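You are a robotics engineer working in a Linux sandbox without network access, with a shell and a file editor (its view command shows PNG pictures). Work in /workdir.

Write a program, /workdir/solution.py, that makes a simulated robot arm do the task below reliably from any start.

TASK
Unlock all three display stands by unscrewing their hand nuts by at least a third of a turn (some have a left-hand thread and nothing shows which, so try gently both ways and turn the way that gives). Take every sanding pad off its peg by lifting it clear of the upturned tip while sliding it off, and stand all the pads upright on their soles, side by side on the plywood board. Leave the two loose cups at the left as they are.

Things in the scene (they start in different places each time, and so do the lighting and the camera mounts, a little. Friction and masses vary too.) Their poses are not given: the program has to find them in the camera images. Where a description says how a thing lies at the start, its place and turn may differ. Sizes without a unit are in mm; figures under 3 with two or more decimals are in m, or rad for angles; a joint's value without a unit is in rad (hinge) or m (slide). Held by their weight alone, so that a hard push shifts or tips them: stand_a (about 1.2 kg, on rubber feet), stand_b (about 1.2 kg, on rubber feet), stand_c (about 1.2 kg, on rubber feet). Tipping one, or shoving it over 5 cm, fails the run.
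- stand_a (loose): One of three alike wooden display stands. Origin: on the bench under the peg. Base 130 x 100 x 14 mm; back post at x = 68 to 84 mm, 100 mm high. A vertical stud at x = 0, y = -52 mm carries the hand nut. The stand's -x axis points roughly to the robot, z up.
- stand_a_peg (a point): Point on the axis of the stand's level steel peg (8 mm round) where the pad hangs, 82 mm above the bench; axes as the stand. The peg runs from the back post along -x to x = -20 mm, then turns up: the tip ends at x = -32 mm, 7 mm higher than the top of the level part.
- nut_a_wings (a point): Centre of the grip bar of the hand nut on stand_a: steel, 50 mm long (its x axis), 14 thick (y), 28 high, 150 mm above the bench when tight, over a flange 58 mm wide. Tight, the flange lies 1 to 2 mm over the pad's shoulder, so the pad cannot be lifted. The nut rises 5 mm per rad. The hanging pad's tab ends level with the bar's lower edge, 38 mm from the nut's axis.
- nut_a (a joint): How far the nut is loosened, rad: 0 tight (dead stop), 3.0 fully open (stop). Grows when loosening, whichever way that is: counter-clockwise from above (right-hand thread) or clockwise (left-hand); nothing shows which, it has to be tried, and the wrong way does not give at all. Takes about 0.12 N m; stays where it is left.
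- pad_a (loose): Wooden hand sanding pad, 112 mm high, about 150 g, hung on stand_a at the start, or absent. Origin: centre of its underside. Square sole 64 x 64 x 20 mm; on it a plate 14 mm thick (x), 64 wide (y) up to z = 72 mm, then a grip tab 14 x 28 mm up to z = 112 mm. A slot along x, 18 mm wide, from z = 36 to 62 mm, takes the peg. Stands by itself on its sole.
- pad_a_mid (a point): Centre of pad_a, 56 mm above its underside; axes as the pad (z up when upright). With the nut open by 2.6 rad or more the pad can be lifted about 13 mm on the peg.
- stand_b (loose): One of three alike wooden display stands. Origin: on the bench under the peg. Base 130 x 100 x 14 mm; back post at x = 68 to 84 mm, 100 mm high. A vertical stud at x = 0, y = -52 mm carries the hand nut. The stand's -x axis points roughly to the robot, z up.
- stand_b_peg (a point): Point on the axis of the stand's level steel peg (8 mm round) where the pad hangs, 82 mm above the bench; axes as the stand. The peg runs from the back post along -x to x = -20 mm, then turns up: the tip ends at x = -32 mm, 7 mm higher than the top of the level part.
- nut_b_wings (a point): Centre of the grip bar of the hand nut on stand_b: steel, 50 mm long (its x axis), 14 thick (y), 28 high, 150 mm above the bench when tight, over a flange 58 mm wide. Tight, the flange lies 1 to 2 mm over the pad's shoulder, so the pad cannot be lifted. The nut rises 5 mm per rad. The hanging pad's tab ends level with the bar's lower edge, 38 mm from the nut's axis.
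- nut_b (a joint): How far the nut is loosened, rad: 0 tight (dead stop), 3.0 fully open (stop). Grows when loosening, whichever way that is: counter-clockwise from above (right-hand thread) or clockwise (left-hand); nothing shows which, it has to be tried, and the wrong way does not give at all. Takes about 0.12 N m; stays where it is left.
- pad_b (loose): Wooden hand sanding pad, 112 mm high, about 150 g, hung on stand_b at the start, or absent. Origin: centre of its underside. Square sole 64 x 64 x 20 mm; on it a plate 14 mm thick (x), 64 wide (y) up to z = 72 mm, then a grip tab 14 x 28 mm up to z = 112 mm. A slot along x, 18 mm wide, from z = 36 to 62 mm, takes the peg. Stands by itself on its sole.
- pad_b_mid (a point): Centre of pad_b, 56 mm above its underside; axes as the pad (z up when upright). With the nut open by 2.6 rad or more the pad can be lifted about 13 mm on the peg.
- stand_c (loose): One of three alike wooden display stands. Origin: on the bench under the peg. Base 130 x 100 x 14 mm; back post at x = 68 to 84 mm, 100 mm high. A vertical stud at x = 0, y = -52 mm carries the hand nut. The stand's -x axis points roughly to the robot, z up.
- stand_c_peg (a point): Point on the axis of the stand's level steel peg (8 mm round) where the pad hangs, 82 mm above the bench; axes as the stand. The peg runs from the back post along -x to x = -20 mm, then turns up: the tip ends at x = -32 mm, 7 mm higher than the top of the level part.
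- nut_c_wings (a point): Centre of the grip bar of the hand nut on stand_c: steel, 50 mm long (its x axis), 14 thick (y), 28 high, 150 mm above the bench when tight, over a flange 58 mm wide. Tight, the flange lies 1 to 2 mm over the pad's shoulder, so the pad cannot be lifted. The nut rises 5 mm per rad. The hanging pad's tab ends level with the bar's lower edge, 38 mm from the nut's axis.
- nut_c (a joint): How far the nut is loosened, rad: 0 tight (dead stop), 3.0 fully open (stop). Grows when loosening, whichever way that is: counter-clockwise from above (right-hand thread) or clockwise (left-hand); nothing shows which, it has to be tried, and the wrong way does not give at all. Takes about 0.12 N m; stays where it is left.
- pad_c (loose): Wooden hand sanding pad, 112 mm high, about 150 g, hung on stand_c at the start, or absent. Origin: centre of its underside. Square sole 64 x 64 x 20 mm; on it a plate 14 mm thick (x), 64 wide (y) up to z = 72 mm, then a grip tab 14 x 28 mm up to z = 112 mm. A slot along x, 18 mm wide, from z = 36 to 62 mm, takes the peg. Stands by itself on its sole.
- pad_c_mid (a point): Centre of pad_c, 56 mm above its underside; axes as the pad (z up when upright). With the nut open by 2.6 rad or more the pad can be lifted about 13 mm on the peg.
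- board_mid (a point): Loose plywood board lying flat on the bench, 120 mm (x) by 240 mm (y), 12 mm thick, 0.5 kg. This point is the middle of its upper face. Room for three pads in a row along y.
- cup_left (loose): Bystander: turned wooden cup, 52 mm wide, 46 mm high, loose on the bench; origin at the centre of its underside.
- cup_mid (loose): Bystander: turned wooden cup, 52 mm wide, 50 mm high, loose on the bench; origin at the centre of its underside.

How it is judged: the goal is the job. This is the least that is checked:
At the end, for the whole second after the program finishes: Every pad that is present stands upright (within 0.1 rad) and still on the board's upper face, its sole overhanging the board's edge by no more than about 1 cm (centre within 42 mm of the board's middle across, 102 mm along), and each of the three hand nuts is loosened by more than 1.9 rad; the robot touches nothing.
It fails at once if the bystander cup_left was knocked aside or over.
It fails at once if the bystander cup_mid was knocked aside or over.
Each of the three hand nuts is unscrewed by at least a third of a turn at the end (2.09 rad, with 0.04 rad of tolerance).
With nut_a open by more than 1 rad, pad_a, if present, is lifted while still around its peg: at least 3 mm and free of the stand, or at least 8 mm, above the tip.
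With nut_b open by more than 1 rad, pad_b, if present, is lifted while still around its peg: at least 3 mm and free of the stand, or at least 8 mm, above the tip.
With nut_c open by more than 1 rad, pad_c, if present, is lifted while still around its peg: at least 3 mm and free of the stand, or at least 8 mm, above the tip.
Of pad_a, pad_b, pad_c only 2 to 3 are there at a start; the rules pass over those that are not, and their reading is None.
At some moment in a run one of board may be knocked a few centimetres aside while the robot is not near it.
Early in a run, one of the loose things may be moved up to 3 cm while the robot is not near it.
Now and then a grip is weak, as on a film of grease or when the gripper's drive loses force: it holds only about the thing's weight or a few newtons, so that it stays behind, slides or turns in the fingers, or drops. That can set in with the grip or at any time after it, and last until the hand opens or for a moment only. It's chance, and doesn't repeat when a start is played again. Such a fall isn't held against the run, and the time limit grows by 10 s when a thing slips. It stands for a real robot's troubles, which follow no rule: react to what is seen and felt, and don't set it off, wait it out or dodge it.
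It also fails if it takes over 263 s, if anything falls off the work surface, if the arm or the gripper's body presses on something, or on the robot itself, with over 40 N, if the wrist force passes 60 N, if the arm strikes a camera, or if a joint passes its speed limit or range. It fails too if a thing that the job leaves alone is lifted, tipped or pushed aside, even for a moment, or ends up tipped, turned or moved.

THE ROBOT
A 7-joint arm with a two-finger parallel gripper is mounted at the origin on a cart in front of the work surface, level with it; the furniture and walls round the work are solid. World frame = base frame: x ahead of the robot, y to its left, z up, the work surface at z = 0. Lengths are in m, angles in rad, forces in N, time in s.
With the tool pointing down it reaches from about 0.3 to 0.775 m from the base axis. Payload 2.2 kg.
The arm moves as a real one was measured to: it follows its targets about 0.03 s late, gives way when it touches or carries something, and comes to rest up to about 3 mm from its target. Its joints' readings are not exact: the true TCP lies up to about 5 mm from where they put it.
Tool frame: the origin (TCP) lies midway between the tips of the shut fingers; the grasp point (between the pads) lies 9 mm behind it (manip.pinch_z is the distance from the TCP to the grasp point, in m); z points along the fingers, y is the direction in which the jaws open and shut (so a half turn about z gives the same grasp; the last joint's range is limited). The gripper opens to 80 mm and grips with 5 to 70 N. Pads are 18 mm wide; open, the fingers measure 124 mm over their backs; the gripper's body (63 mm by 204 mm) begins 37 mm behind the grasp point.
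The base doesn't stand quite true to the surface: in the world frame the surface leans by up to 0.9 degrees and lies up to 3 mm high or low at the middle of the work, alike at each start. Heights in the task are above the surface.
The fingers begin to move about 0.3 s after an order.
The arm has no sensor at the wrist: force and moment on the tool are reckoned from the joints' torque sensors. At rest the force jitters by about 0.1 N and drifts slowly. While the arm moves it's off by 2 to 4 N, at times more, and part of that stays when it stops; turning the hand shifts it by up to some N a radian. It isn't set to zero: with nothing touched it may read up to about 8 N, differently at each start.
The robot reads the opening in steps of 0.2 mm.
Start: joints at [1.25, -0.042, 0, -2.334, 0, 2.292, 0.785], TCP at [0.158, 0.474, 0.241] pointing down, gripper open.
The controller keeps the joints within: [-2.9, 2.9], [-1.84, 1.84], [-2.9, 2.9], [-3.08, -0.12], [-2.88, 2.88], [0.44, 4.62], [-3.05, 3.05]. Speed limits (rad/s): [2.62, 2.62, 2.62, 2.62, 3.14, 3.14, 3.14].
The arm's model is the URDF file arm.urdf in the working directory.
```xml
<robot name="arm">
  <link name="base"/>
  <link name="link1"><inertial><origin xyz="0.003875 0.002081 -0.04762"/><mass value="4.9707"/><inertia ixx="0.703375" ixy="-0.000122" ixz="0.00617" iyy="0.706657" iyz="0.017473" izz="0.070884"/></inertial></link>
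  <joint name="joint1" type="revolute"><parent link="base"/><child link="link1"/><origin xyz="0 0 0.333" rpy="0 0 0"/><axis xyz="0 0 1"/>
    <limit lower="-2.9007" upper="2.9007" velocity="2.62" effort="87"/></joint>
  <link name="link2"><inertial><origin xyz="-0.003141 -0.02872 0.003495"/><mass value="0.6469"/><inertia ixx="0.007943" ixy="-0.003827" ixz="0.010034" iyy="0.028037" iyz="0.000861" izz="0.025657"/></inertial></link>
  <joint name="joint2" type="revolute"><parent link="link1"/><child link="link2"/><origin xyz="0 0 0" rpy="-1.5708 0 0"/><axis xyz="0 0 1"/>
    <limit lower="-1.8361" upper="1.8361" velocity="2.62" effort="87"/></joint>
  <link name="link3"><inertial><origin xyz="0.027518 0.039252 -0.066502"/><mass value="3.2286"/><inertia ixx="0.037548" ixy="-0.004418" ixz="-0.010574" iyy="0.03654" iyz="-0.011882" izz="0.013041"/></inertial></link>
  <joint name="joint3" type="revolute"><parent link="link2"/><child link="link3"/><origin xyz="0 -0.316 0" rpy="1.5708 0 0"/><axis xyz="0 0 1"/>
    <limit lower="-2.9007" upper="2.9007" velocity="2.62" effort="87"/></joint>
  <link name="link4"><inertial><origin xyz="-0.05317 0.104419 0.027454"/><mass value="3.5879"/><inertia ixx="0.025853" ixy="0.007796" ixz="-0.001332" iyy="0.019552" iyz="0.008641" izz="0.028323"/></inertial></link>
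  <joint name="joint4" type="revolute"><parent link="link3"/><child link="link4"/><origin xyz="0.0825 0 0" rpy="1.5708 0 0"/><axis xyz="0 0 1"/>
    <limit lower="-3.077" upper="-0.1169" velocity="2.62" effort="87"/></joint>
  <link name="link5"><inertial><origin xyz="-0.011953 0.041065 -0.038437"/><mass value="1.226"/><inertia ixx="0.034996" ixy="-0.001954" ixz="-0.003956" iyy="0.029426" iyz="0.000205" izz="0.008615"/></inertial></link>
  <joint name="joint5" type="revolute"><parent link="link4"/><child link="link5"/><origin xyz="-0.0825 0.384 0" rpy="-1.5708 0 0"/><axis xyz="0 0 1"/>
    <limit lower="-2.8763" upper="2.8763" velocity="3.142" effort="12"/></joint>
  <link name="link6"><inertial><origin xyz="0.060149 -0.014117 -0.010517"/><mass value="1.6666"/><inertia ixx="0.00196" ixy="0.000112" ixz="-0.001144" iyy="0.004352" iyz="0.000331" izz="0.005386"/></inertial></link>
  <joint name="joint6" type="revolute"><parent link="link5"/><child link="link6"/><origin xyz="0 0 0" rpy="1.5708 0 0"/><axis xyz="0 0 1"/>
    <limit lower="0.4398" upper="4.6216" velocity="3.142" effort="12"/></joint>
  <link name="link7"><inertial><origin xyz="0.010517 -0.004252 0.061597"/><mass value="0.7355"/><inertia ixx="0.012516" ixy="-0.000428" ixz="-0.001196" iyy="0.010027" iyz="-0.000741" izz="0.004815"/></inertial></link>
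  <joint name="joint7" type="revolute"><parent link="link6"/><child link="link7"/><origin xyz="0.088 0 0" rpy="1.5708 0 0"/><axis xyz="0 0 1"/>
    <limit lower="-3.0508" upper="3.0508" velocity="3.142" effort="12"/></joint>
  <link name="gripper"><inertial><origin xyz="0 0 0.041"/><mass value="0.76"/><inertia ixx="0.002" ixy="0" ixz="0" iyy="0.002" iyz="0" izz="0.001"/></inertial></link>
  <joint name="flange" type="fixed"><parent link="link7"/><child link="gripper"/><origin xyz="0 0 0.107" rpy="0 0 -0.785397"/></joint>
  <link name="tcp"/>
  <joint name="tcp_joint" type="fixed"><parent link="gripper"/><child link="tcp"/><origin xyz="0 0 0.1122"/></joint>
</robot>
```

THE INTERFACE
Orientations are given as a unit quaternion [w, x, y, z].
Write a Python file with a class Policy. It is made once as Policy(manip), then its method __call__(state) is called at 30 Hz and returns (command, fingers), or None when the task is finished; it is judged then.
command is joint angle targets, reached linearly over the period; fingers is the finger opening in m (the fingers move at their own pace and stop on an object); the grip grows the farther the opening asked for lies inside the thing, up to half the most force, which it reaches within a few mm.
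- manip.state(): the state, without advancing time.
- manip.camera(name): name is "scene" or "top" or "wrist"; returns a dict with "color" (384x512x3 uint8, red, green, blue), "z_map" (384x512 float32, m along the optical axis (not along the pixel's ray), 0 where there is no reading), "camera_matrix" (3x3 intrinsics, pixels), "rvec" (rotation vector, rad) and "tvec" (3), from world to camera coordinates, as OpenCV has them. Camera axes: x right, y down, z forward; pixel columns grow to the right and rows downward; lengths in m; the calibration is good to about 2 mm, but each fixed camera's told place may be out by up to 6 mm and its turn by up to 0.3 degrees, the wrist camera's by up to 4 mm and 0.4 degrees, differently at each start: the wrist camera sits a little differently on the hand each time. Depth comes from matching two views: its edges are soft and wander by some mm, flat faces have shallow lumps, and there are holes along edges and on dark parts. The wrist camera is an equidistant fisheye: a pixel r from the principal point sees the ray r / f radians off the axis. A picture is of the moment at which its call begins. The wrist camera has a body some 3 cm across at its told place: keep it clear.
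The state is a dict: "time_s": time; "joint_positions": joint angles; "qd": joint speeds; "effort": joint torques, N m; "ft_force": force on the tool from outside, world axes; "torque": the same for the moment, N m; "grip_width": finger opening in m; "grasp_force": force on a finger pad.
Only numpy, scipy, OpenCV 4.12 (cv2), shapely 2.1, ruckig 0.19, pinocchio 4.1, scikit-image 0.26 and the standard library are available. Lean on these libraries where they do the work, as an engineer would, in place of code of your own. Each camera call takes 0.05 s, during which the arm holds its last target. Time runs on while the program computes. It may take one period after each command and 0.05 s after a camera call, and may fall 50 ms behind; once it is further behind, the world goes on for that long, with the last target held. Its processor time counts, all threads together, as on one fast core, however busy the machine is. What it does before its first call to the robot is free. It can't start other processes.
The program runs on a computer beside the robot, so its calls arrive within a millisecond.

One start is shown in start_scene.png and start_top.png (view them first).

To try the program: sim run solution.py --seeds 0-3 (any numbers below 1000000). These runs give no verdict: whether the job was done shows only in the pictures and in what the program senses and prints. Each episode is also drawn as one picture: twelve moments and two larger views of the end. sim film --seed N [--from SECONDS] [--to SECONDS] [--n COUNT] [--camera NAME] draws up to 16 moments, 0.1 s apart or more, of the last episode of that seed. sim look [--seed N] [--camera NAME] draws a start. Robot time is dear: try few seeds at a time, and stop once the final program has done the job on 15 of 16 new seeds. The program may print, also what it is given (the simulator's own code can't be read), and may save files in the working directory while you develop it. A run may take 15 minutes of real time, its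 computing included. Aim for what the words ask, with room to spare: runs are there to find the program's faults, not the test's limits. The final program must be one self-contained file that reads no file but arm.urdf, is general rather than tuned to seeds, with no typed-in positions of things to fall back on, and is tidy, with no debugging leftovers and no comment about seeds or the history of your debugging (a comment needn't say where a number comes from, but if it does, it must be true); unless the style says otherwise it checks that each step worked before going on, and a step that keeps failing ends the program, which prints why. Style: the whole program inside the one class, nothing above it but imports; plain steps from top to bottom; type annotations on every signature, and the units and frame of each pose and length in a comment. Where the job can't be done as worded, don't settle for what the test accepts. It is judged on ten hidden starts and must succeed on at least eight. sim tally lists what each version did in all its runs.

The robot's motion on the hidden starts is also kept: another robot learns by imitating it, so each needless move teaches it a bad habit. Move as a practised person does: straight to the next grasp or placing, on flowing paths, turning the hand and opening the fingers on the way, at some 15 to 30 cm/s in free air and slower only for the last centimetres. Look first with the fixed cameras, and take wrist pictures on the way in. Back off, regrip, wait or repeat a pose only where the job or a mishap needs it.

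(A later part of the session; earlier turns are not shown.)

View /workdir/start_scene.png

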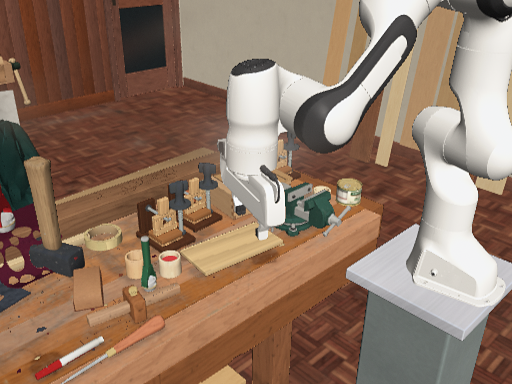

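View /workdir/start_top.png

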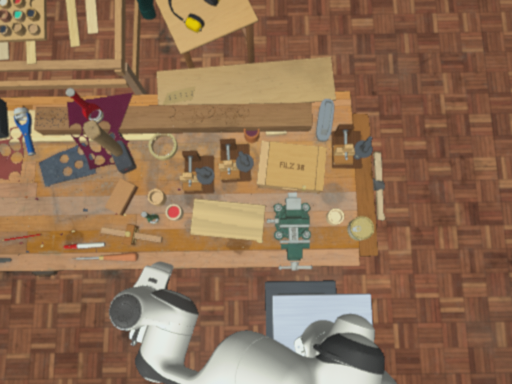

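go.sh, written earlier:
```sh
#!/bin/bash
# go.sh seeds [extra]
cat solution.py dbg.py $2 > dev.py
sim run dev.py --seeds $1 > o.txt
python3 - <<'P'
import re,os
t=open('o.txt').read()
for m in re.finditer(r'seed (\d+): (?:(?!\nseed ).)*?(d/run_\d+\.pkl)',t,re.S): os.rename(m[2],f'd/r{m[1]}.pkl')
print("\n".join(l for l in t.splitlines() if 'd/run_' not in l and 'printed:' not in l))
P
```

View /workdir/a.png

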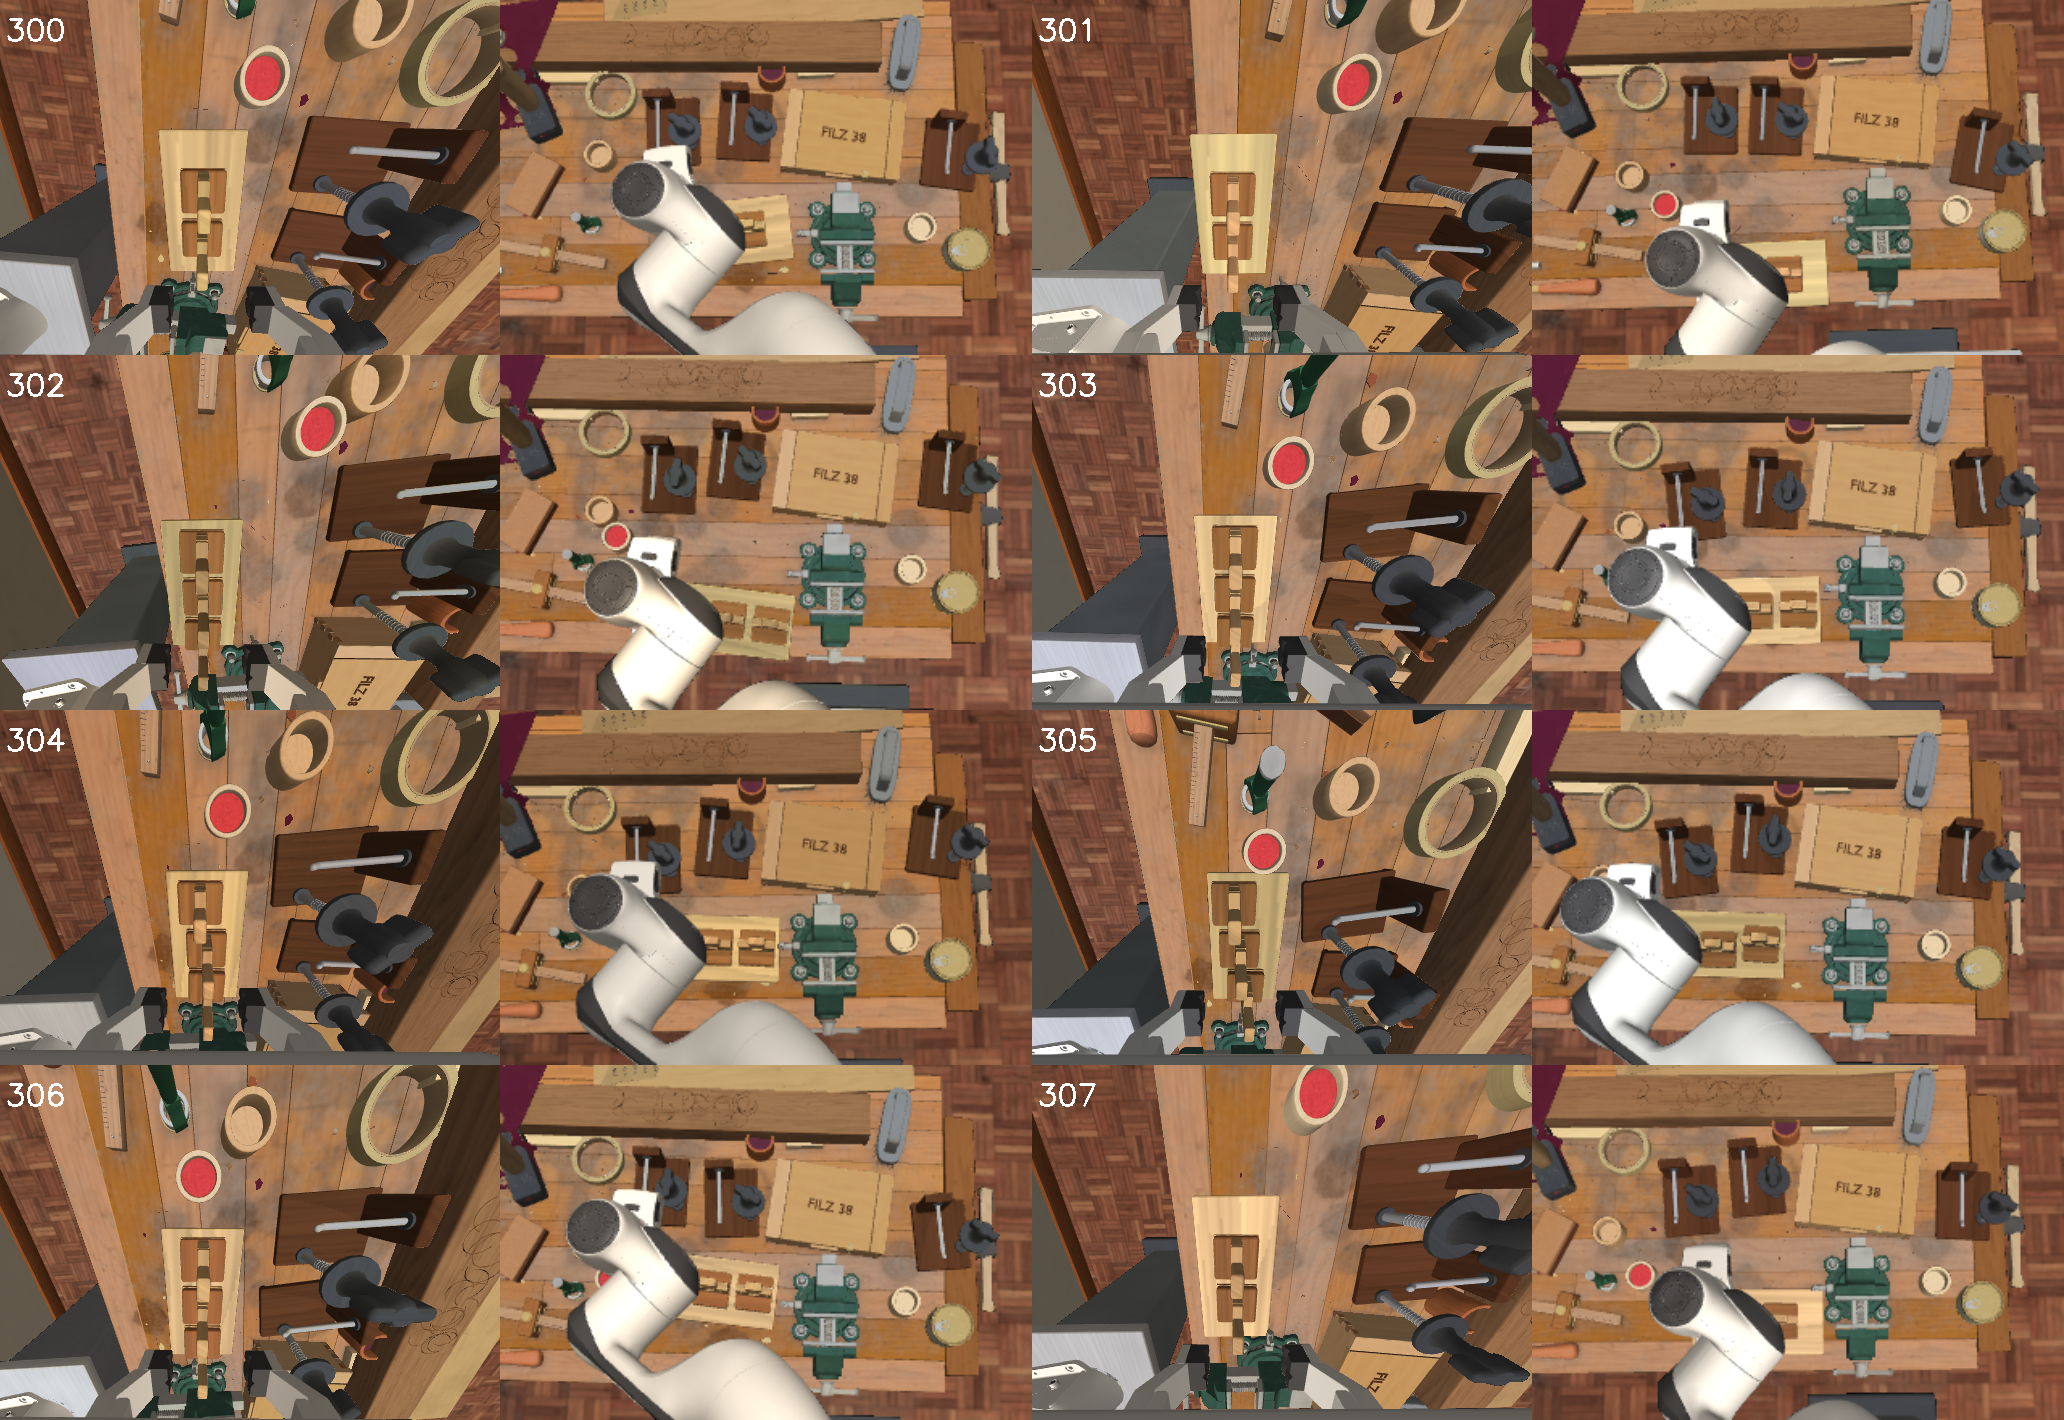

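```bash
cd /workdir && sim run solution.py --seeds 308-311 && sim run solution.py --seeds 312-315; python3 ends.py 308 309 310 311 312 313 314 315
```

View /workdir/a.png

```text
seed 308: ran (56.51 s, 0.06 s of it while the program computed)
  peaks (forces smoothed over 0.04 s; joint_speed as a share of its limit): {'wrist_N': 11.09, 'joint_speed': 0.64}
  printed:
    Done: three nuts open, 3 pads upright on the board.
seed 309: ran (49.84 s, 0.07 s of it while the program computed)
  peaks (forces smoothed over 0.04 s; joint_speed as a share of its limit): {'wrist_N': 12.44, 'joint_speed': 0.64}
  printed:
    Done: three nuts open, 2 pads upright on the board.
seed 310: ran (55.09 s, 0.07 s of it while the program computed)
  peaks (forces smoothed over 0.04 s; joint_speed as a share of its limit): {'wrist_N': 11.34, 'joint_speed': 0.7}
  printed:
    Trying again at 33.8 s: the grip does not lift the pad firmly.
    Done: three nuts open, 3 pads upright on the board.
seed 311: ran (30.44 s, 0.66 s of it while the program computed)
  peaks (forces smoothed over 0.04 s; joint_speed as a share of its limit): {'wrist_N': 11.37, 'joint_speed': 0.73}
  printed:
    Trying again at 22.0 s: the hand met resistance.
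    Trying again at 26.2 s: the hand met resistance.
    Trying again at 27.6 s: the pad is no longer on its peg.
    Giving up: a fallen pad lies where the hand cannot grip it.
seed 308 drawn, picture: /workdir/pics/film_103_308.png
seed 309 drawn, picture: /workdir/pics/film_103_309.png
seed 310 drawn, picture: /workdir/pics/film_103_310.png
seed 311 drawn, picture: /workdir/pics/film_103_311.png
4 run
seed 312: ran (87.13 s, 2.37 s of it while the program computed)
  peaks (forces smoothed over 0.04 s; joint_speed as a share of its limit): {'wrist_N': 16.19, 'joint_speed': 0.69}
  printed:
    Trying again at 52.3 s: the hand met resistance.
    Trying again at 58.9 s: the hand met resistance.
    Trying again at 65.4 s: the hand met resistance.
    Trying again at 72.0 s: the hand met resistance.
    Trying again at 78.5 s: the hand met resistance.
    Trying again at 84.9 s: the hand met resistance.
    Giving up: a pad could not be brought to the board.
seed 313: ran (52.23 s, 0.12 s of it while the program computed)
  peaks (forces smoothed over 0.04 s; joint_speed as a share of its limit): {'wrist_N': 13.46, 'joint_speed': 0.7}
  printed:
    Done: three nuts open, 3 pads upright on the board.
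seed 314: ran (49.98 s, 0.12 s of it while the program computed)
  peaks (forces smoothed over 0.04 s; joint_speed as a share of its limit): {'wrist_N': 11.55, 'joint_speed': 0.69}
  printed:
    Done: three nuts open, 3 pads upright on the board.
seed 315: ran (43.24 s, 0.17 s of it while the program computed)
  peaks (forces smoothed over 0.04 s; joint_speed as a share of its limit): {'wrist_N': 12.23, 'joint_speed': 0.7}
  printed:
    Done: three nuts open, 2 pads upright on the board.
seed 312 drawn, picture: /workdir/pics/film_107_312.png
seed 313 drawn, picture: /workdir/pics/film_107_313.png
seed 314 drawn, picture: /workdir/pics/film_107_314.png
seed 315 drawn, picture: /workdir/pics/film_107_315.png
4 run
```

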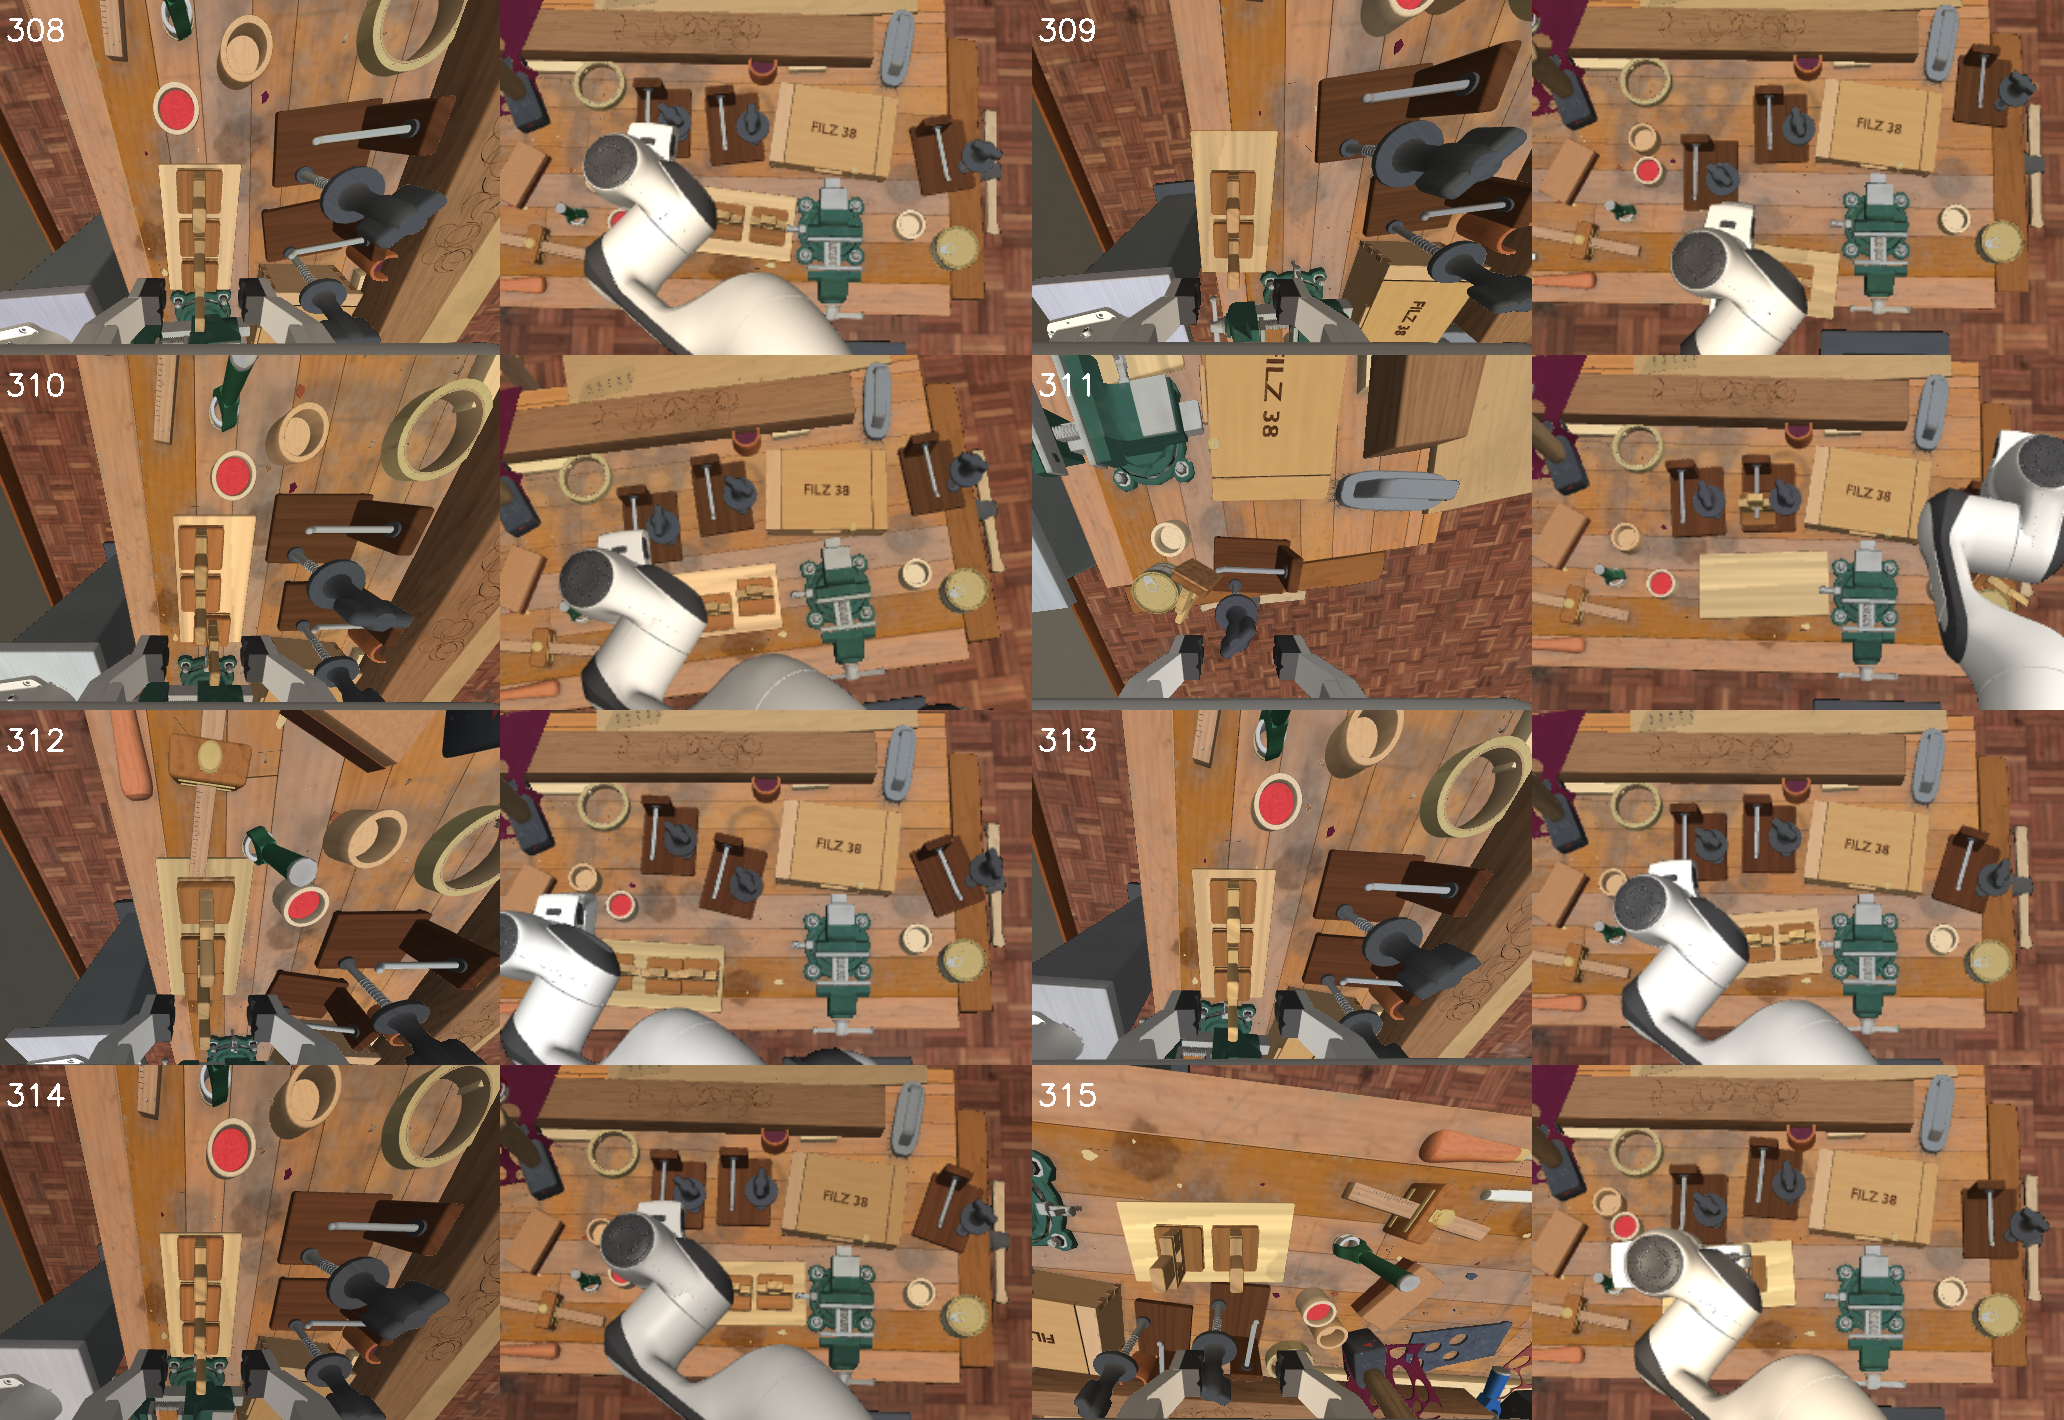

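```bash
cd /workdir && cp solution.py sol_v300.py; sim film --seed 311 --from 20.5 --to 27 --n 16 --camera wrist; ./go.sh 311-312; python3 lg.py 311 | tail -30; python3 lg.py 312 | grep -E "board|held" | head -30
```

View /workdir/pics/part_3_311.png

```text
picture: /workdir/pics/part_3_311.png
seed 311: ran (46.33 s, 0.07 s of it while the program computed)
  peaks (forces smoothed over 0.04 s; joint_speed as a share of its limit): {'wrist_N': 14.06, 'joint_speed': 0.69}
    Done: three nuts open, 2 pads upright on the board.
seed 312: ran (83.43 s, 1.58 s of it while the program computed)
  peaks (forces smoothed over 0.04 s; joint_speed as a share of its limit): {'wrist_N': 15.08, 'joint_speed': 0.69}
    Trying again at 48.8 s: the grip does not lift the pad firmly.
    Trying again at 55.5 s: the hand met resistance.
    Trying again at 61.9 s: the hand met resistance.
    Trying again at 68.4 s: the hand met resistance.
    Trying again at 74.8 s: the hand met resistance.
    Trying again at 81.2 s: the hand met resistance.
    Giving up: a pad could not be brought to the board.
seed 311 drawn, picture: /workdir/pics/film_109_311.png
seed 312 drawn, picture: /workdir/pics/film_109_312.png
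2 run
 16.88 nut [ 487.6032 -146.1925  173.8661] 0.326
 16.88 opening 2.4 seen 2.46 nut [ 487.6032 -146.1925  173.8661]
 18.90 turn 0.4 min pull -0.22 tool err (-0.2-0.4j)
 19.33 opening 2.8 seen 2.77 nut [ 487.6984 -146.183   175.4416]
 20.35 stand [498.4 -95.3  -2.6] rpy[ 0.     0.    -0.207] pad [-3.2  0.  25.1] rpy[ 0. -0.  0.]
 21.80 board wrist False
 21.80 board top [406.1 283.6  10.9] rpy[ 0.   -0.    0.07]
 22.38 held change [-0.  -0.8 -0. ] rpy[ 0.008  0.    -0.   ] world [495.  -96.6  36.1] rpy[ 0.005 -0.001 -0.206] 394
 25.67 board wrist [395.8 280.   10.5] rpy[ 0.   -0.    0.06]
 25.67 held change [-0.  -0.6 -0.8] rpy[-0.01  0.   -0.  ] world [397.7 242.4  44. ] rpy[-0.01   0.005  0.07 ] 382
 26.68 on board [ -0.9 -39.3  -0.5] rpy[-0.    -0.006 -0.01 ] 469
 28.23 nut [540.2753 243.3229 163.4218] 0.552
 28.23 opening 0.0 seen 0.0 nut [540.2753 243.3229 163.4218]
 30.65 way -1 dz 0.34 second wrong angle -0.044 T right 0.43 T wrong -0.56 press 5.0 13.0
 32.42 turn -2.35 min pull -0.11 tool err (1.5+0.1j)
 32.85 opening 2.35 seen 2.27 nut [539.5511 242.1354 174.7694]
 35.07 nut [538.2323 244.1948 175.1224] 1.341
 35.07 opening 2.35 seen 2.34 nut [538.2323 244.1948 175.1224]
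 37.08 turn -0.45 min pull -0.18 tool err (0.9+0.1j)
 37.52 opening 2.8 seen 2.73 nut [538.4318 244.1312 177.0814]
 38.60 stand [534.6 296.   -0.9] rpy[ 0.    -0.     0.073] pad [-2.3 -0.6 24.6] rpy[ 0. -0.  0.]
 40.02 board wrist [394.4 279.9  11.9] rpy[ 0.   -0.    0.05]
 40.55 held change [ 0.  -0.6 -0.3] rpy[ 0.004  0.    -0.   ] world [532.9 293.8  37.1] rpy[ 0.003 -0.002  0.074] 473
 41.43 board wrist [395.9 278.5  10.9] rpy[ 0.   -0.    0.06]
 43.02 board wrist [397.5 278.1  10.3] rpy[ 0.    -0.     0.053]
 43.02 held change [ 0.  -0.2  0.2] rpy[ 0.003  0.    -0.   ] world [382.4 316.7  45.9] rpy[0.003 0.005 0.06 ] 482
 44.03 on board [-9.6 39.3 -0.3] rpy[ 0.003  0.001 -0.02 ] 462
 44.98 board wrist [375.  276.9  10.5] rpy[ 0.    -0.     0.053]
 44.98 on board [ -0.  -38.   -0.2] rpy[0.007 0.009 0.057] 303
 44.98 on board [-10.4  38.5   0. ] rpy[-0.005 -0.004 -0.026] 361
  0.00 board top [332.8 377.   12.1] rpy[ 0.    0.   -0.04]
 15.71 board wrist False
 15.71 board top [332.1 414.6  11.2] rpy[ 0.    0.   -0.06]
 16.29 held change [-0.  -1.8 -0.3] rpy[-0.006  0.     0.   ] world [ 488.6 -108.2   35.3] rpy[-0.009  0.003  0.372] 357
 20.11 board wrist [333.8 419.6   9.9] rpy[ 0.     0.    -0.048]
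 20.11 held change [ 0.  -0.4 -0.1] rpy[0.003 0.    0.   ] world [326.2 334.4  44.7] rpy[ 0.001  0.005 -0.061] 416
 21.16 on board [  1.5 -80.   -0.3] rpy[-0.003 -0.001 -0.02 ] 485
 34.49 board wrist [332.4 420.2  10.6] rpy[ 0.     0.    -0.055]
 35.02 held change [-0.  -1.1 -0.3] rpy[ 0.001  0.    -0.   ] world [493.9 307.2  36.8] rpy[ 0.001 -0.002 -0.234] 421
 35.98 board wrist [333.9 420.8  10.1] rpy[ 0.     0.    -0.055]
 37.73 board wrist [335.3 419.2  10.1] rpy[ 0.     0.    -0.055]
 37.73 held change [ 0.  -0.1  0.3] rpy[ 0.003  0.    -0.   ] world [332.8 418.8  45.5] rpy[ 0.002  0.005 -0.055] 464
 38.74 on board [ 1.1 -1.3 -0.1] rpy[-0.    -0.004 -0.011] 483
 48.31 board wrist [332.9 420.8  11.2] rpy[ 0.     0.    -0.048]
 48.84 held change [  2.2   0.2 -14. ] rpy[ 0.015 -0.    -0.   ] world [561.1 424.6  24.3] rpy[ 0.016 -0.002 -0.027] 425
 51.67 board wrist [331.4 420.9  11.2] rpy[ 0.     0.    -0.058]
 52.21 held change [-0.  -0.2 -0.2] rpy[0.004 0.    0.   ] world [558.8 423.5  37.2] rpy[ 0.003 -0.001 -0.031] 388
 53.19 board wrist [332.8 419.3  10.6] rpy[ 0.     0.    -0.048]
 55.11 board wrist [334.3 418.8  10. ] rpy[ 0.     0.    -0.055]
 55.11 held change [-0.  -0.   0.4] rpy[ 0.002  0.    -0.   ] world [335.6 495.9  45.4] rpy[-0.     0.005 -0.048] 462
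 56.96 board wrist [334.4 420.3   9.9] rpy[ 0.     0.    -0.055]
 56.96 on board [ 1.1 77.  12.5] rpy[ 0.409  0.001 -0.024] 394
 60.03 held change [-0.   0.2 -0.4] rpy[ 0.  0. -0.] world [340.1 498.7  30.6] rpy[ 0.413  0.002 -0.078] 464
 61.52 board wrist [334.8 418.7  10.1] rpy[ 0.     0.    -0.048]
 61.52 held change [0.  0.3 0.3] rpy[ 0.002 -0.    -0.   ] world [338.1 496.   45.7] rpy[-0.     0.004 -0.056] 498
 63.37 board wrist [333.4 420.3   9.9] rpy[ 0.     0.    -0.058]
 63.37 on board [-0.1 74.6 12.2] rpy[ 0.396 -0.005 -0.067] 398
 66.58 held change [ 0.   0.2 -0.5] rpy[ 0.002 -0.    -0.   ] world [338.  496.5  30.2] rpy[ 0.401 -0.004 -0.124] 465
 68.06 board wrist [334.8 418.8  10. ] rpy[ 0.     0.    -0.048]
 68.06 held change [0.  0.2 0.2] rpy[ 0.001 -0.    -0.   ] world [337.2 496.   45.5] rpy[-0.001  0.004 -0.059] 483
```

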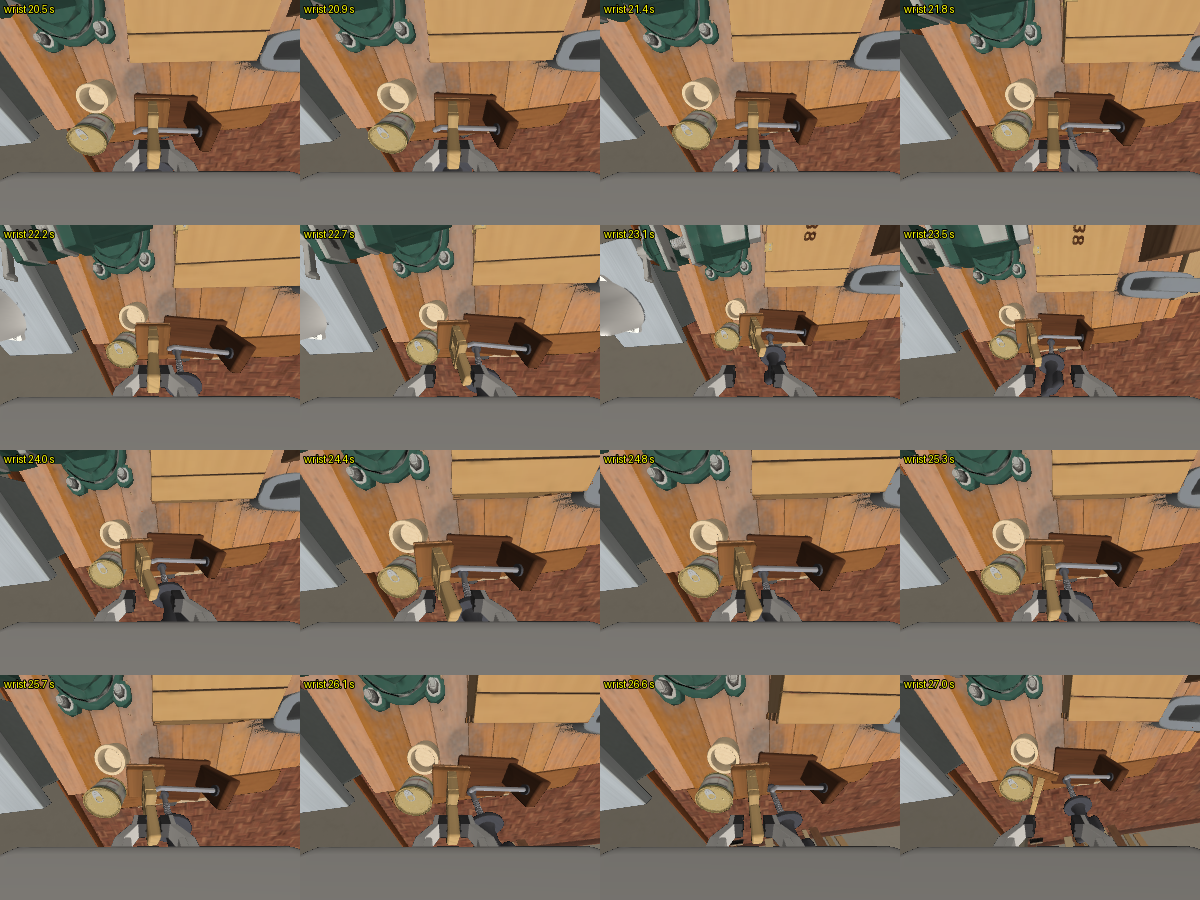

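```bash
cd /workdir && python3 lg.py 311 22.6 24.2 1; cat > oe.py <<'E'
from ob import *
nums=lambda l:[float(x) for x in re.findall(r'-?\d+\.\d*(?:e[+-]\d+)?',l)]
def cases(r):
    log,pics,txt=pickle.load(open(f'd/r{r}.pkl','rb'))
    p=mk(solution,pics)
    for l in txt:
        if ' stand [' in l and ' pad [' in l:
            v=nums(l);pose=p._pose(np.array(v[1:4])/1e3,v[6]);pad=pose*p._pose(np.array(v[7:10])/1e3)
            s=min(p.stands,key=lambda s:np.linalg.norm(s.pose.translation-pose.translation));s.pose=pose
            pic=[x for x in pics if x[0]=='wrist' and x[1]['time_s']<=v[0]+.01][-1]
            c=cl(p,pic);yield p,s,pad,c,v[0],log
if __name__=='__main__':
  for p,s,pad,c,t0,log in cases(sys.argv[1]):
    ob=p._obstacles(c,pad,s);L=p._apply(s.pose.inverse(),c)*1e3;k=(np.abs(L[:,0]+40)<150)&(np.abs(L[:,1])<110);L=L[k];L=L[np.argsort(L[:,2])]
    col=hcol(L[:,2:]/1e3)[:,0].astype(int)*2
    cv2.imwrite('a.png',np.hstack([sc(L[:,0],L[:,1],col,(-190,110),(-110,110),3),sc(L[:,0],-L[:,2],col,(-190,110),(-200,20),3)]))
    held=None
    for st,sp,f,w in log:
        if st['time_s']<t0: continue
        T=pin.SE3(fk(st['joint_positions']))
        if held is None and 'shift' in w: held=T.inverse()*pad
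        if 'leave' in w or 'carry/rise' in w:
            P=T*held;x=s.pose.inverse()*P
            own=c[(p._distances(p.STAND,s.pose,c)<.006)&(p._distances(p.PAD,pad,c)>.004)]
            wr=c[(p._distances(p.STAND,s.pose,c)>.008)&(p._distances(p.PAD,pad,c)>.01)]
            H=p.HAND.copy();H[:2,1]=[.017,-.017]
            print(f"{st['time_s']:.2f}",(x.translation*1e3).round(),pin.rpy.matrixToRpy(x.rotation)[1].round(2),'cup',round(p._clearance(p.PAD,P,wr)*1e3,1),'own sole',round(p._clearance(p.PAD[:1],P,own)*1e3,1),'own top',round(p._clearance(p.PAD[1:],P,own)*1e3,1),'hand',round(p._clearance(H,T,own)*1e3,1))
        if 'set_down' in w: break
    break
E
python3 oe.py 311
```

View /workdir/a.png

```text
22.60 [491. -92. 128.] yaw1.363 -0.001 e [ 2.9 -1.4 -1.7] F [ 0.7 -3.  -2.4] Tz-0.08 e7-0.16 w13.8 g34 deliver/unhook
22.63 [489. -91. 128.] yaw1.363 -0.001 e [ 4.1 -1.7 -2.2] F [ 0.7 -2.8 -2. ] Tz-0.08 e7-0.13 w13.8 g35 deliver/unhook
22.67 [485. -90. 128.] yaw1.363 -0.001 e [ 4.8 -1.9 -2.5] F [ 1.4 -3.  -2.8] Tz+0.07 e7+0.07 w13.8 g34 deliver/unhook
22.70 [482. -90. 128.] yaw1.363 -0.000 e [ 5.1 -1.9 -2.7] F [ 1.6 -3.4 -2.9] Tz+0.14 e7+0.21 w13.8 g34 deliver/unhook
22.73 [479. -89. 128.] yaw1.363 -0.000 e [ 4.8 -1.9 -2.8] F [ 0.7 -2.6 -3.4] Tz+0.05 e7+0.18 w13.8 g34 deliver/unhook
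22.77 [476. -88. 128.] yaw1.363 +0.000 e [ 4.3 -1.7 -2.6] F [ 0.3 -2.3 -3.1] Tz+0.03 e7+0.20 w13.8 g34 deliver/unhook/follow
22.80 [472. -88. 128.] yaw1.363 +0.000 e [ 3.6 -1.5 -2.2] F [ 0.4 -1.9 -2.7] Tz+0.12 e7+0.25 w13.8 g35 deliver/unhook/follow
22.83 [469. -87. 128.] yaw1.363 -0.000 e [ 3.1 -1.4 -1.9] F [ 0.2 -1.1 -3.2] Tz+0.13 e7+0.28 w13.8 g35 deliver/unhook/follow
22.87 [466. -86. 128.] yaw1.363 -0.000 e [ 2.7 -1.2 -1.6] F [-0.4 -1.8 -2.8] Tz+0.01 e7+0.17 w13.8 g35 deliver/unhook/follow
22.90 [463. -86. 128.] yaw1.363 -0.000 e [ 2.3 -1.1 -1.4] F [-0.4 -1.6 -2.4] Tz-0.01 e7+0.17 w13.8 g35 deliver/unhook/follow
22.93 [460. -85. 128.] yaw1.364 -0.000 e [ 1.9 -1.1 -1.3] F [-0.6 -2.  -2.3] Tz-0.07 e7+0.09 w13.8 g35 deliver/unhook/leave_stand/move/follow
22.97 [458. -85. 128.] yaw1.364 -0.000 e [ 1.5 -1.  -1.5] F [-0.5 -2.1 -2.2] Tz-0.00 e7+0.13 w13.8 g35 deliver/unhook/leave_stand/move/follow
23.00 [456. -84. 129.] yaw1.364 -0.001 e [ 1.  -0.9 -2. ] F [-0.9 -1.6 -2.4] Tz-0.04 e7+0.08 w13.8 g34 deliver/unhook/leave_stand/move/follow
23.03 [454. -84. 130.] yaw1.365 -0.001 e [ 0.5 -0.9 -2.8] F [-1.  -1.8 -2.1] Tz-0.06 e7-0.07 w13.8 g35 deliver/unhook/leave_stand/move/follow
23.07 [453. -83. 131.] yaw1.367 -0.002 e [-0.2 -1.  -4.1] F [-0.8 -1.8 -2.6] Tz-0.03 e7-0.23 w13.8 g34 deliver/unhook/leave_stand/move/follow
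23.10 [452. -83. 133.] yaw1.369 -0.004 e [-1.2 -1.1 -5.6] F [ 2.4 -1.9 -5.4] Tz-0.15 e7-0.46 w14.0 g35 deliver/unhook/leave_stand/move/follow
23.13 [451. -83. 135.] yaw1.371 -0.007 e [-0.9 -1.2 -6.5] F [ 6.1 -2.7 -5.5] Tz+0.13 e7-0.33 w14.0 g36 deliver/unhook/leave_stand/move/follow
23.17 [451. -83. 138.] yaw1.374 -0.007 e [-0.2 -1.4 -6.8] F [ 6.1 -3.1 -4.6] Tz+0.03 e7-0.46 w14.0 g36 deliver/unhook/leave_stand/move/follow
23.20 [451. -82. 141.] yaw1.378 -0.008 e [ 0.1 -1.7 -6.4] F [ 6.6 -3.3 -5. ] Tz-0.01 e7-0.40 w14.3 g37 deliver/unhook/leave_stand/move/follow
23.23 [451. -82. 145.] yaw1.381 -0.007 e [ 0.3 -2.  -5.6] F [-0.1 -1.5  0.4] Tz-0.15 e7-0.39 w14.0 g33 deliver/unhook/leave_stand/move/follow
23.27 [451. -82. 148.] yaw1.385 -0.005 e [-2.  -1.9 -4.9] F [-1.1 -2.  -2.1] Tz-0.45 e7-0.45 w13.8 g34 deliver/unhook/leave_stand/move/follow
23.30 [451. -82. 151.] yaw1.388 -0.004 e [-4.3 -1.4 -4. ] F [-3.1 -2.9 -3.4] Tz-0.48 e7-0.34 w13.8 g34 deliver/unhook/leave_stand/move/follow
23.33 [451. -82. 153.] yaw1.391 -0.004 e [-5.  -1.  -2.8] F [-2.8 -3.1 -2.9] Tz-0.42 e7-0.31 w13.8 g34 deliver/unhook/leave_stand/move/follow
23.37 [451. -82. 156.] yaw1.393 -0.004 e [-4.  -0.7 -1.6] F [-2.3 -2.9 -1.4] Tz-0.55 e7-0.52 w13.8 g34 deliver/carry/rise/shift/follow
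23.40 [451. -81. 158.] yaw1.395 -0.003 e [-2.1 -0.6 -0.8] F [-0.1 -1.7 -1.9] Tz-0.27 e7-0.20 w13.8 g34 deliver/carry/rise/shift/follow
23.43 [451. -81. 160.] yaw1.397 -0.003 e [-0.3 -0.5 -0.8] F [-0.6 -1.7 -2.7] Tz-0.57 e7-0.46 w13.8 g34 deliver/carry/rise/shift/follow
23.47 [451. -81. 162.] yaw1.397 -0.002 e [ 0.9 -0.6 -1.7] F [ 0.1 -1.9 -3. ] Tz-0.37 e7-0.33 w13.8 g34 deliver/carry/rise/shift/follow
23.50 [451. -81. 165.] yaw1.398 -0.002 e [ 1.4 -0.6 -3.5] F [-0.2 -2.  -4.2] Tz-0.37 e7-0.26 w13.8 g34 deliver/carry/rise/shift/follow
23.53 [451. -81. 168.] yaw1.398 -0.002 e [ 1.6 -0.7 -5.7] F [-1.2 -1.9 -4.8] Tz-0.46 e7-0.34 w13.8 g34 deliver/carry/rise/shift/follow
23.57 [451. -81. 172.] yaw1.398 -0.002 e [ 1.6 -0.9 -8.1] F [ 0.1 -1.8 -5.2] Tz-0.12 e7-0.10 w13.8 g34 deliver/carry/rise/shift/follow
23.60 [451. -81. 177.] yaw1.398 -0.002 e [  1.7  -1.  -10.3] F [-0.7 -1.3 -5. ] Tz-0.26 e7-0.29 w13.8 g34 deliver/carry/rise/shift/follow
23.63 [451. -81. 183.] yaw1.398 -0.002 e [  1.6  -1.1 -11.7] F [ 0.3 -0.4 -5.2] Tz+0.02 e7-0.05 w13.8 g34 deliver/carry/rise/shift/follow
23.67 [451. -81. 190.] yaw1.398 -0.002 e [  1.4  -1.1 -12. ] F [ 0.7 -1.1 -4.8] Tz+0.20 e7+0.11 w13.8 g34 deliver/carry/rise/shift/follow
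23.70 [451. -81. 196.] yaw1.398 -0.002 e [  1.1  -1.2 -11.3] F [-0.  -1.4 -4.3] Tz-0.01 e7-0.05 w13.8 g34 deliver/carry/rise/shift/follow
23.73 [451. -81. 203.] yaw1.398 -0.002 e [ 0.9 -1.2 -9.6] F [ 0.4 -0.1 -3.3] Tz+0.13 e7+0.06 w13.8 g34 deliver/carry/move/follow
23.77 [451. -81. 209.] yaw1.398 -0.002 e [ 0.8 -1.3 -7.6] F [-0.6 -1.7 -2. ] Tz-0.15 e7-0.22 w13.8 g34 deliver/carry/move/follow
23.80 [450. -80. 215.] yaw1.399 -0.003 e [ 0.8 -1.7 -5.4] F [-0.1 -2.7 -1. ] Tz-0.03 e7-0.14 w13.8 g34 deliver/carry/move/follow
23.83 [450. -79. 221.] yaw1.400 -0.003 e [ 0.9 -2.5 -3.4] F [-0.7 -1.9 -0.1] Tz-0.15 e7-0.29 w13.8 g34 deliver/carry/move/follow
23.87 [450. -77. 225.] yaw1.401 -0.004 e [ 1.1 -3.8 -1.8] F [ 0.7 -1.6 -0.6] Tz+0.21 e7+0.11 w13.8 g34 deliver/carry/move/follow
23.90 [449. -74. 229.] yaw1.404 -0.005 e [ 1.4 -5.3 -0.7] F [-0.2 -1.9 -0.2] Tz-0.09 e7-0.15 w13.8 g34 deliver/carry/move/follow
23.93 [449. -69. 232.] yaw1.407 -0.004 e [ 1.9 -6.7 -0.1] F [-0.6 -2.8 -0.3] Tz-0.18 e7-0.03 w13.8 g34 deliver/carry/move/follow
23.97 [448. -64. 233.] yaw1.411 -0.003 e [ 2.5 -8.   0.3] F [-0.1 -4.  -0.5] Tz-0.09 e7+0.15 w13.8 g34 deliver/carry/move/follow
24.00 [447. -58. 234.] yaw1.415 -0.003 e [ 2.9 -8.9  0.4] F [-0.3 -4.8 -1.2] Tz-0.16 e7+0.08 w13.8 g34 deliver/carry/move/follow
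24.03 [446. -51. 235.] yaw1.420 -0.003 e [ 3.2 -9.5  0.3] F [-1.4 -4.7 -0.9] Tz-0.41 e7-0.24 w13.8 g34 deliver/carry/move/follow
24.07 [445. -43. 235.] yaw1.426 -0.002 e [ 3.5 -9.7  0. ] F [ 0.6 -4.7 -0.2] Tz+0.08 e7+0.12 w13.8 g34 deliver/carry/move/follow
24.10 [443. -34. 235.] yaw1.432 -0.002 e [ 3.8 -9.4 -0.5] F [ 0.2 -3.6 -1.4] Tz-0.08 e7+0.02 w13.8 g34 deliver/carry/move/follow
24.13 [442. -25. 235.] yaw1.439 -0.001 e [ 3.9 -8.8 -1. ] F [ 0.7 -3.3 -2.5] Tz+0.01 e7+0.21 w13.8 g34 deliver/carry/move/follow
24.17 [440. -16. 235.] yaw1.446 -0.000 e [ 3.8 -7.8 -1.5] F [ 0.2 -1.5 -2.2] Tz-0.05 e7+0.17 w13.8 g34 deliver/carry/move/follow
24.20 [439.  -7. 235.] yaw1.453 +0.000 e [ 3.5 -6.8 -1.6] F [-0.9 -1.7 -2. ] Tz-0.38 e7-0.20 w13.8 g34 deliver/carry/move/follow
22.90 [-35.  -1.  38.] 0.0 cup 13.7 own sole 18.4 own top -1.6 hand 6.8
22.93 [-38.  -1.  38.] 0.0 cup 10.6 own sole 18.5 own top 1.5 hand 6.8
22.97 [-41.  -1.  38.] 0.0 cup 7.7 own sole 18.5 own top 4.3 hand 6.8
23.00 [-43.  -1.  38.] 0.01 cup 5.1 own sole 18.4 own top 7.0 hand 6.7
23.03 [-46.  -1.  38.] 0.01 cup 2.6 own sole 18.3 own top 9.3 hand 6.7
23.07 [-48.  -1.  38.] 0.01 cup 0.1 own sole 18.6 own top 11.5 hand 6.5
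23.10 [-51.  -1.  39.] 0.03 cup -2.9 own sole 18.6 own top 14.0 hand 6.3
23.13 [-53.  -1.  40.] 0.04 cup -4.0 own sole 19.6 own top 15.0 hand 6.5
23.17 [-55.  -1.  43.] 0.06 cup -5.5 own sole 21.6 own top 15.6 hand 7.2
23.20 [-57.  -1.  47.] 0.09 cup -3.8 own sole 21.8 own top 16.8 hand 8.2
23.23 [-60.  -2.  51.] 0.12 cup 0.4 own sole 19.1 own top 18.6 hand 9.7
23.27 [-66.  -2.  55.] 0.17 cup 4.1 own sole 18.9 own top 23.4 hand 10.4
23.30 [-73.  -2.  60.] 0.22 cup 7.9 own sole 20.3 own top 27.5 hand 11.1
23.33 [-77.  -1.  65.] 0.25 cup 12.2 own sole 20.5 own top 30.0 hand 12.6
23.37 [-79.  -1.  69.] 0.28 cup 15.9 own sole 18.9 own top 30.0 hand 14.6
23.40 [-79.  -0.  73.] 0.3 cup 19.0 own sole 17.1 own top 30.0 hand 16.7
23.43 [-79.   0.  75.] 0.32 cup 21.3 own sole 15.7 own top 30.0 hand 18.3
23.47 [-79.   0.  77.] 0.34 cup 22.8 own sole 15.0 own top 30.0 hand 19.2
23.50 [-79.   0.  78.] 0.34 cup 23.8 own sole 14.8 own top 30.0 hand 19.7
23.53 [-79.   0.  79.] 0.35 cup 24.9 own sole 14.5 own top 30.0 hand 20.3
23.57 [-79.   0.  81.] 0.35 cup 26.6 own sole 13.9 own top 30.0 hand 21.7
23.60 [-79.  -0.  84.] 0.35 cup 29.5 own sole 13.3 own top 30.0 hand 24.1
23.63 [-79.  -0.  88.] 0.35 cup 30.0 own sole 13.7 own top 30.0 hand 27.9
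23.67 [-79.  -0.  94.] 0.35 cup 30.0 own sole 15.7 own top 30.0 hand 30.0
```

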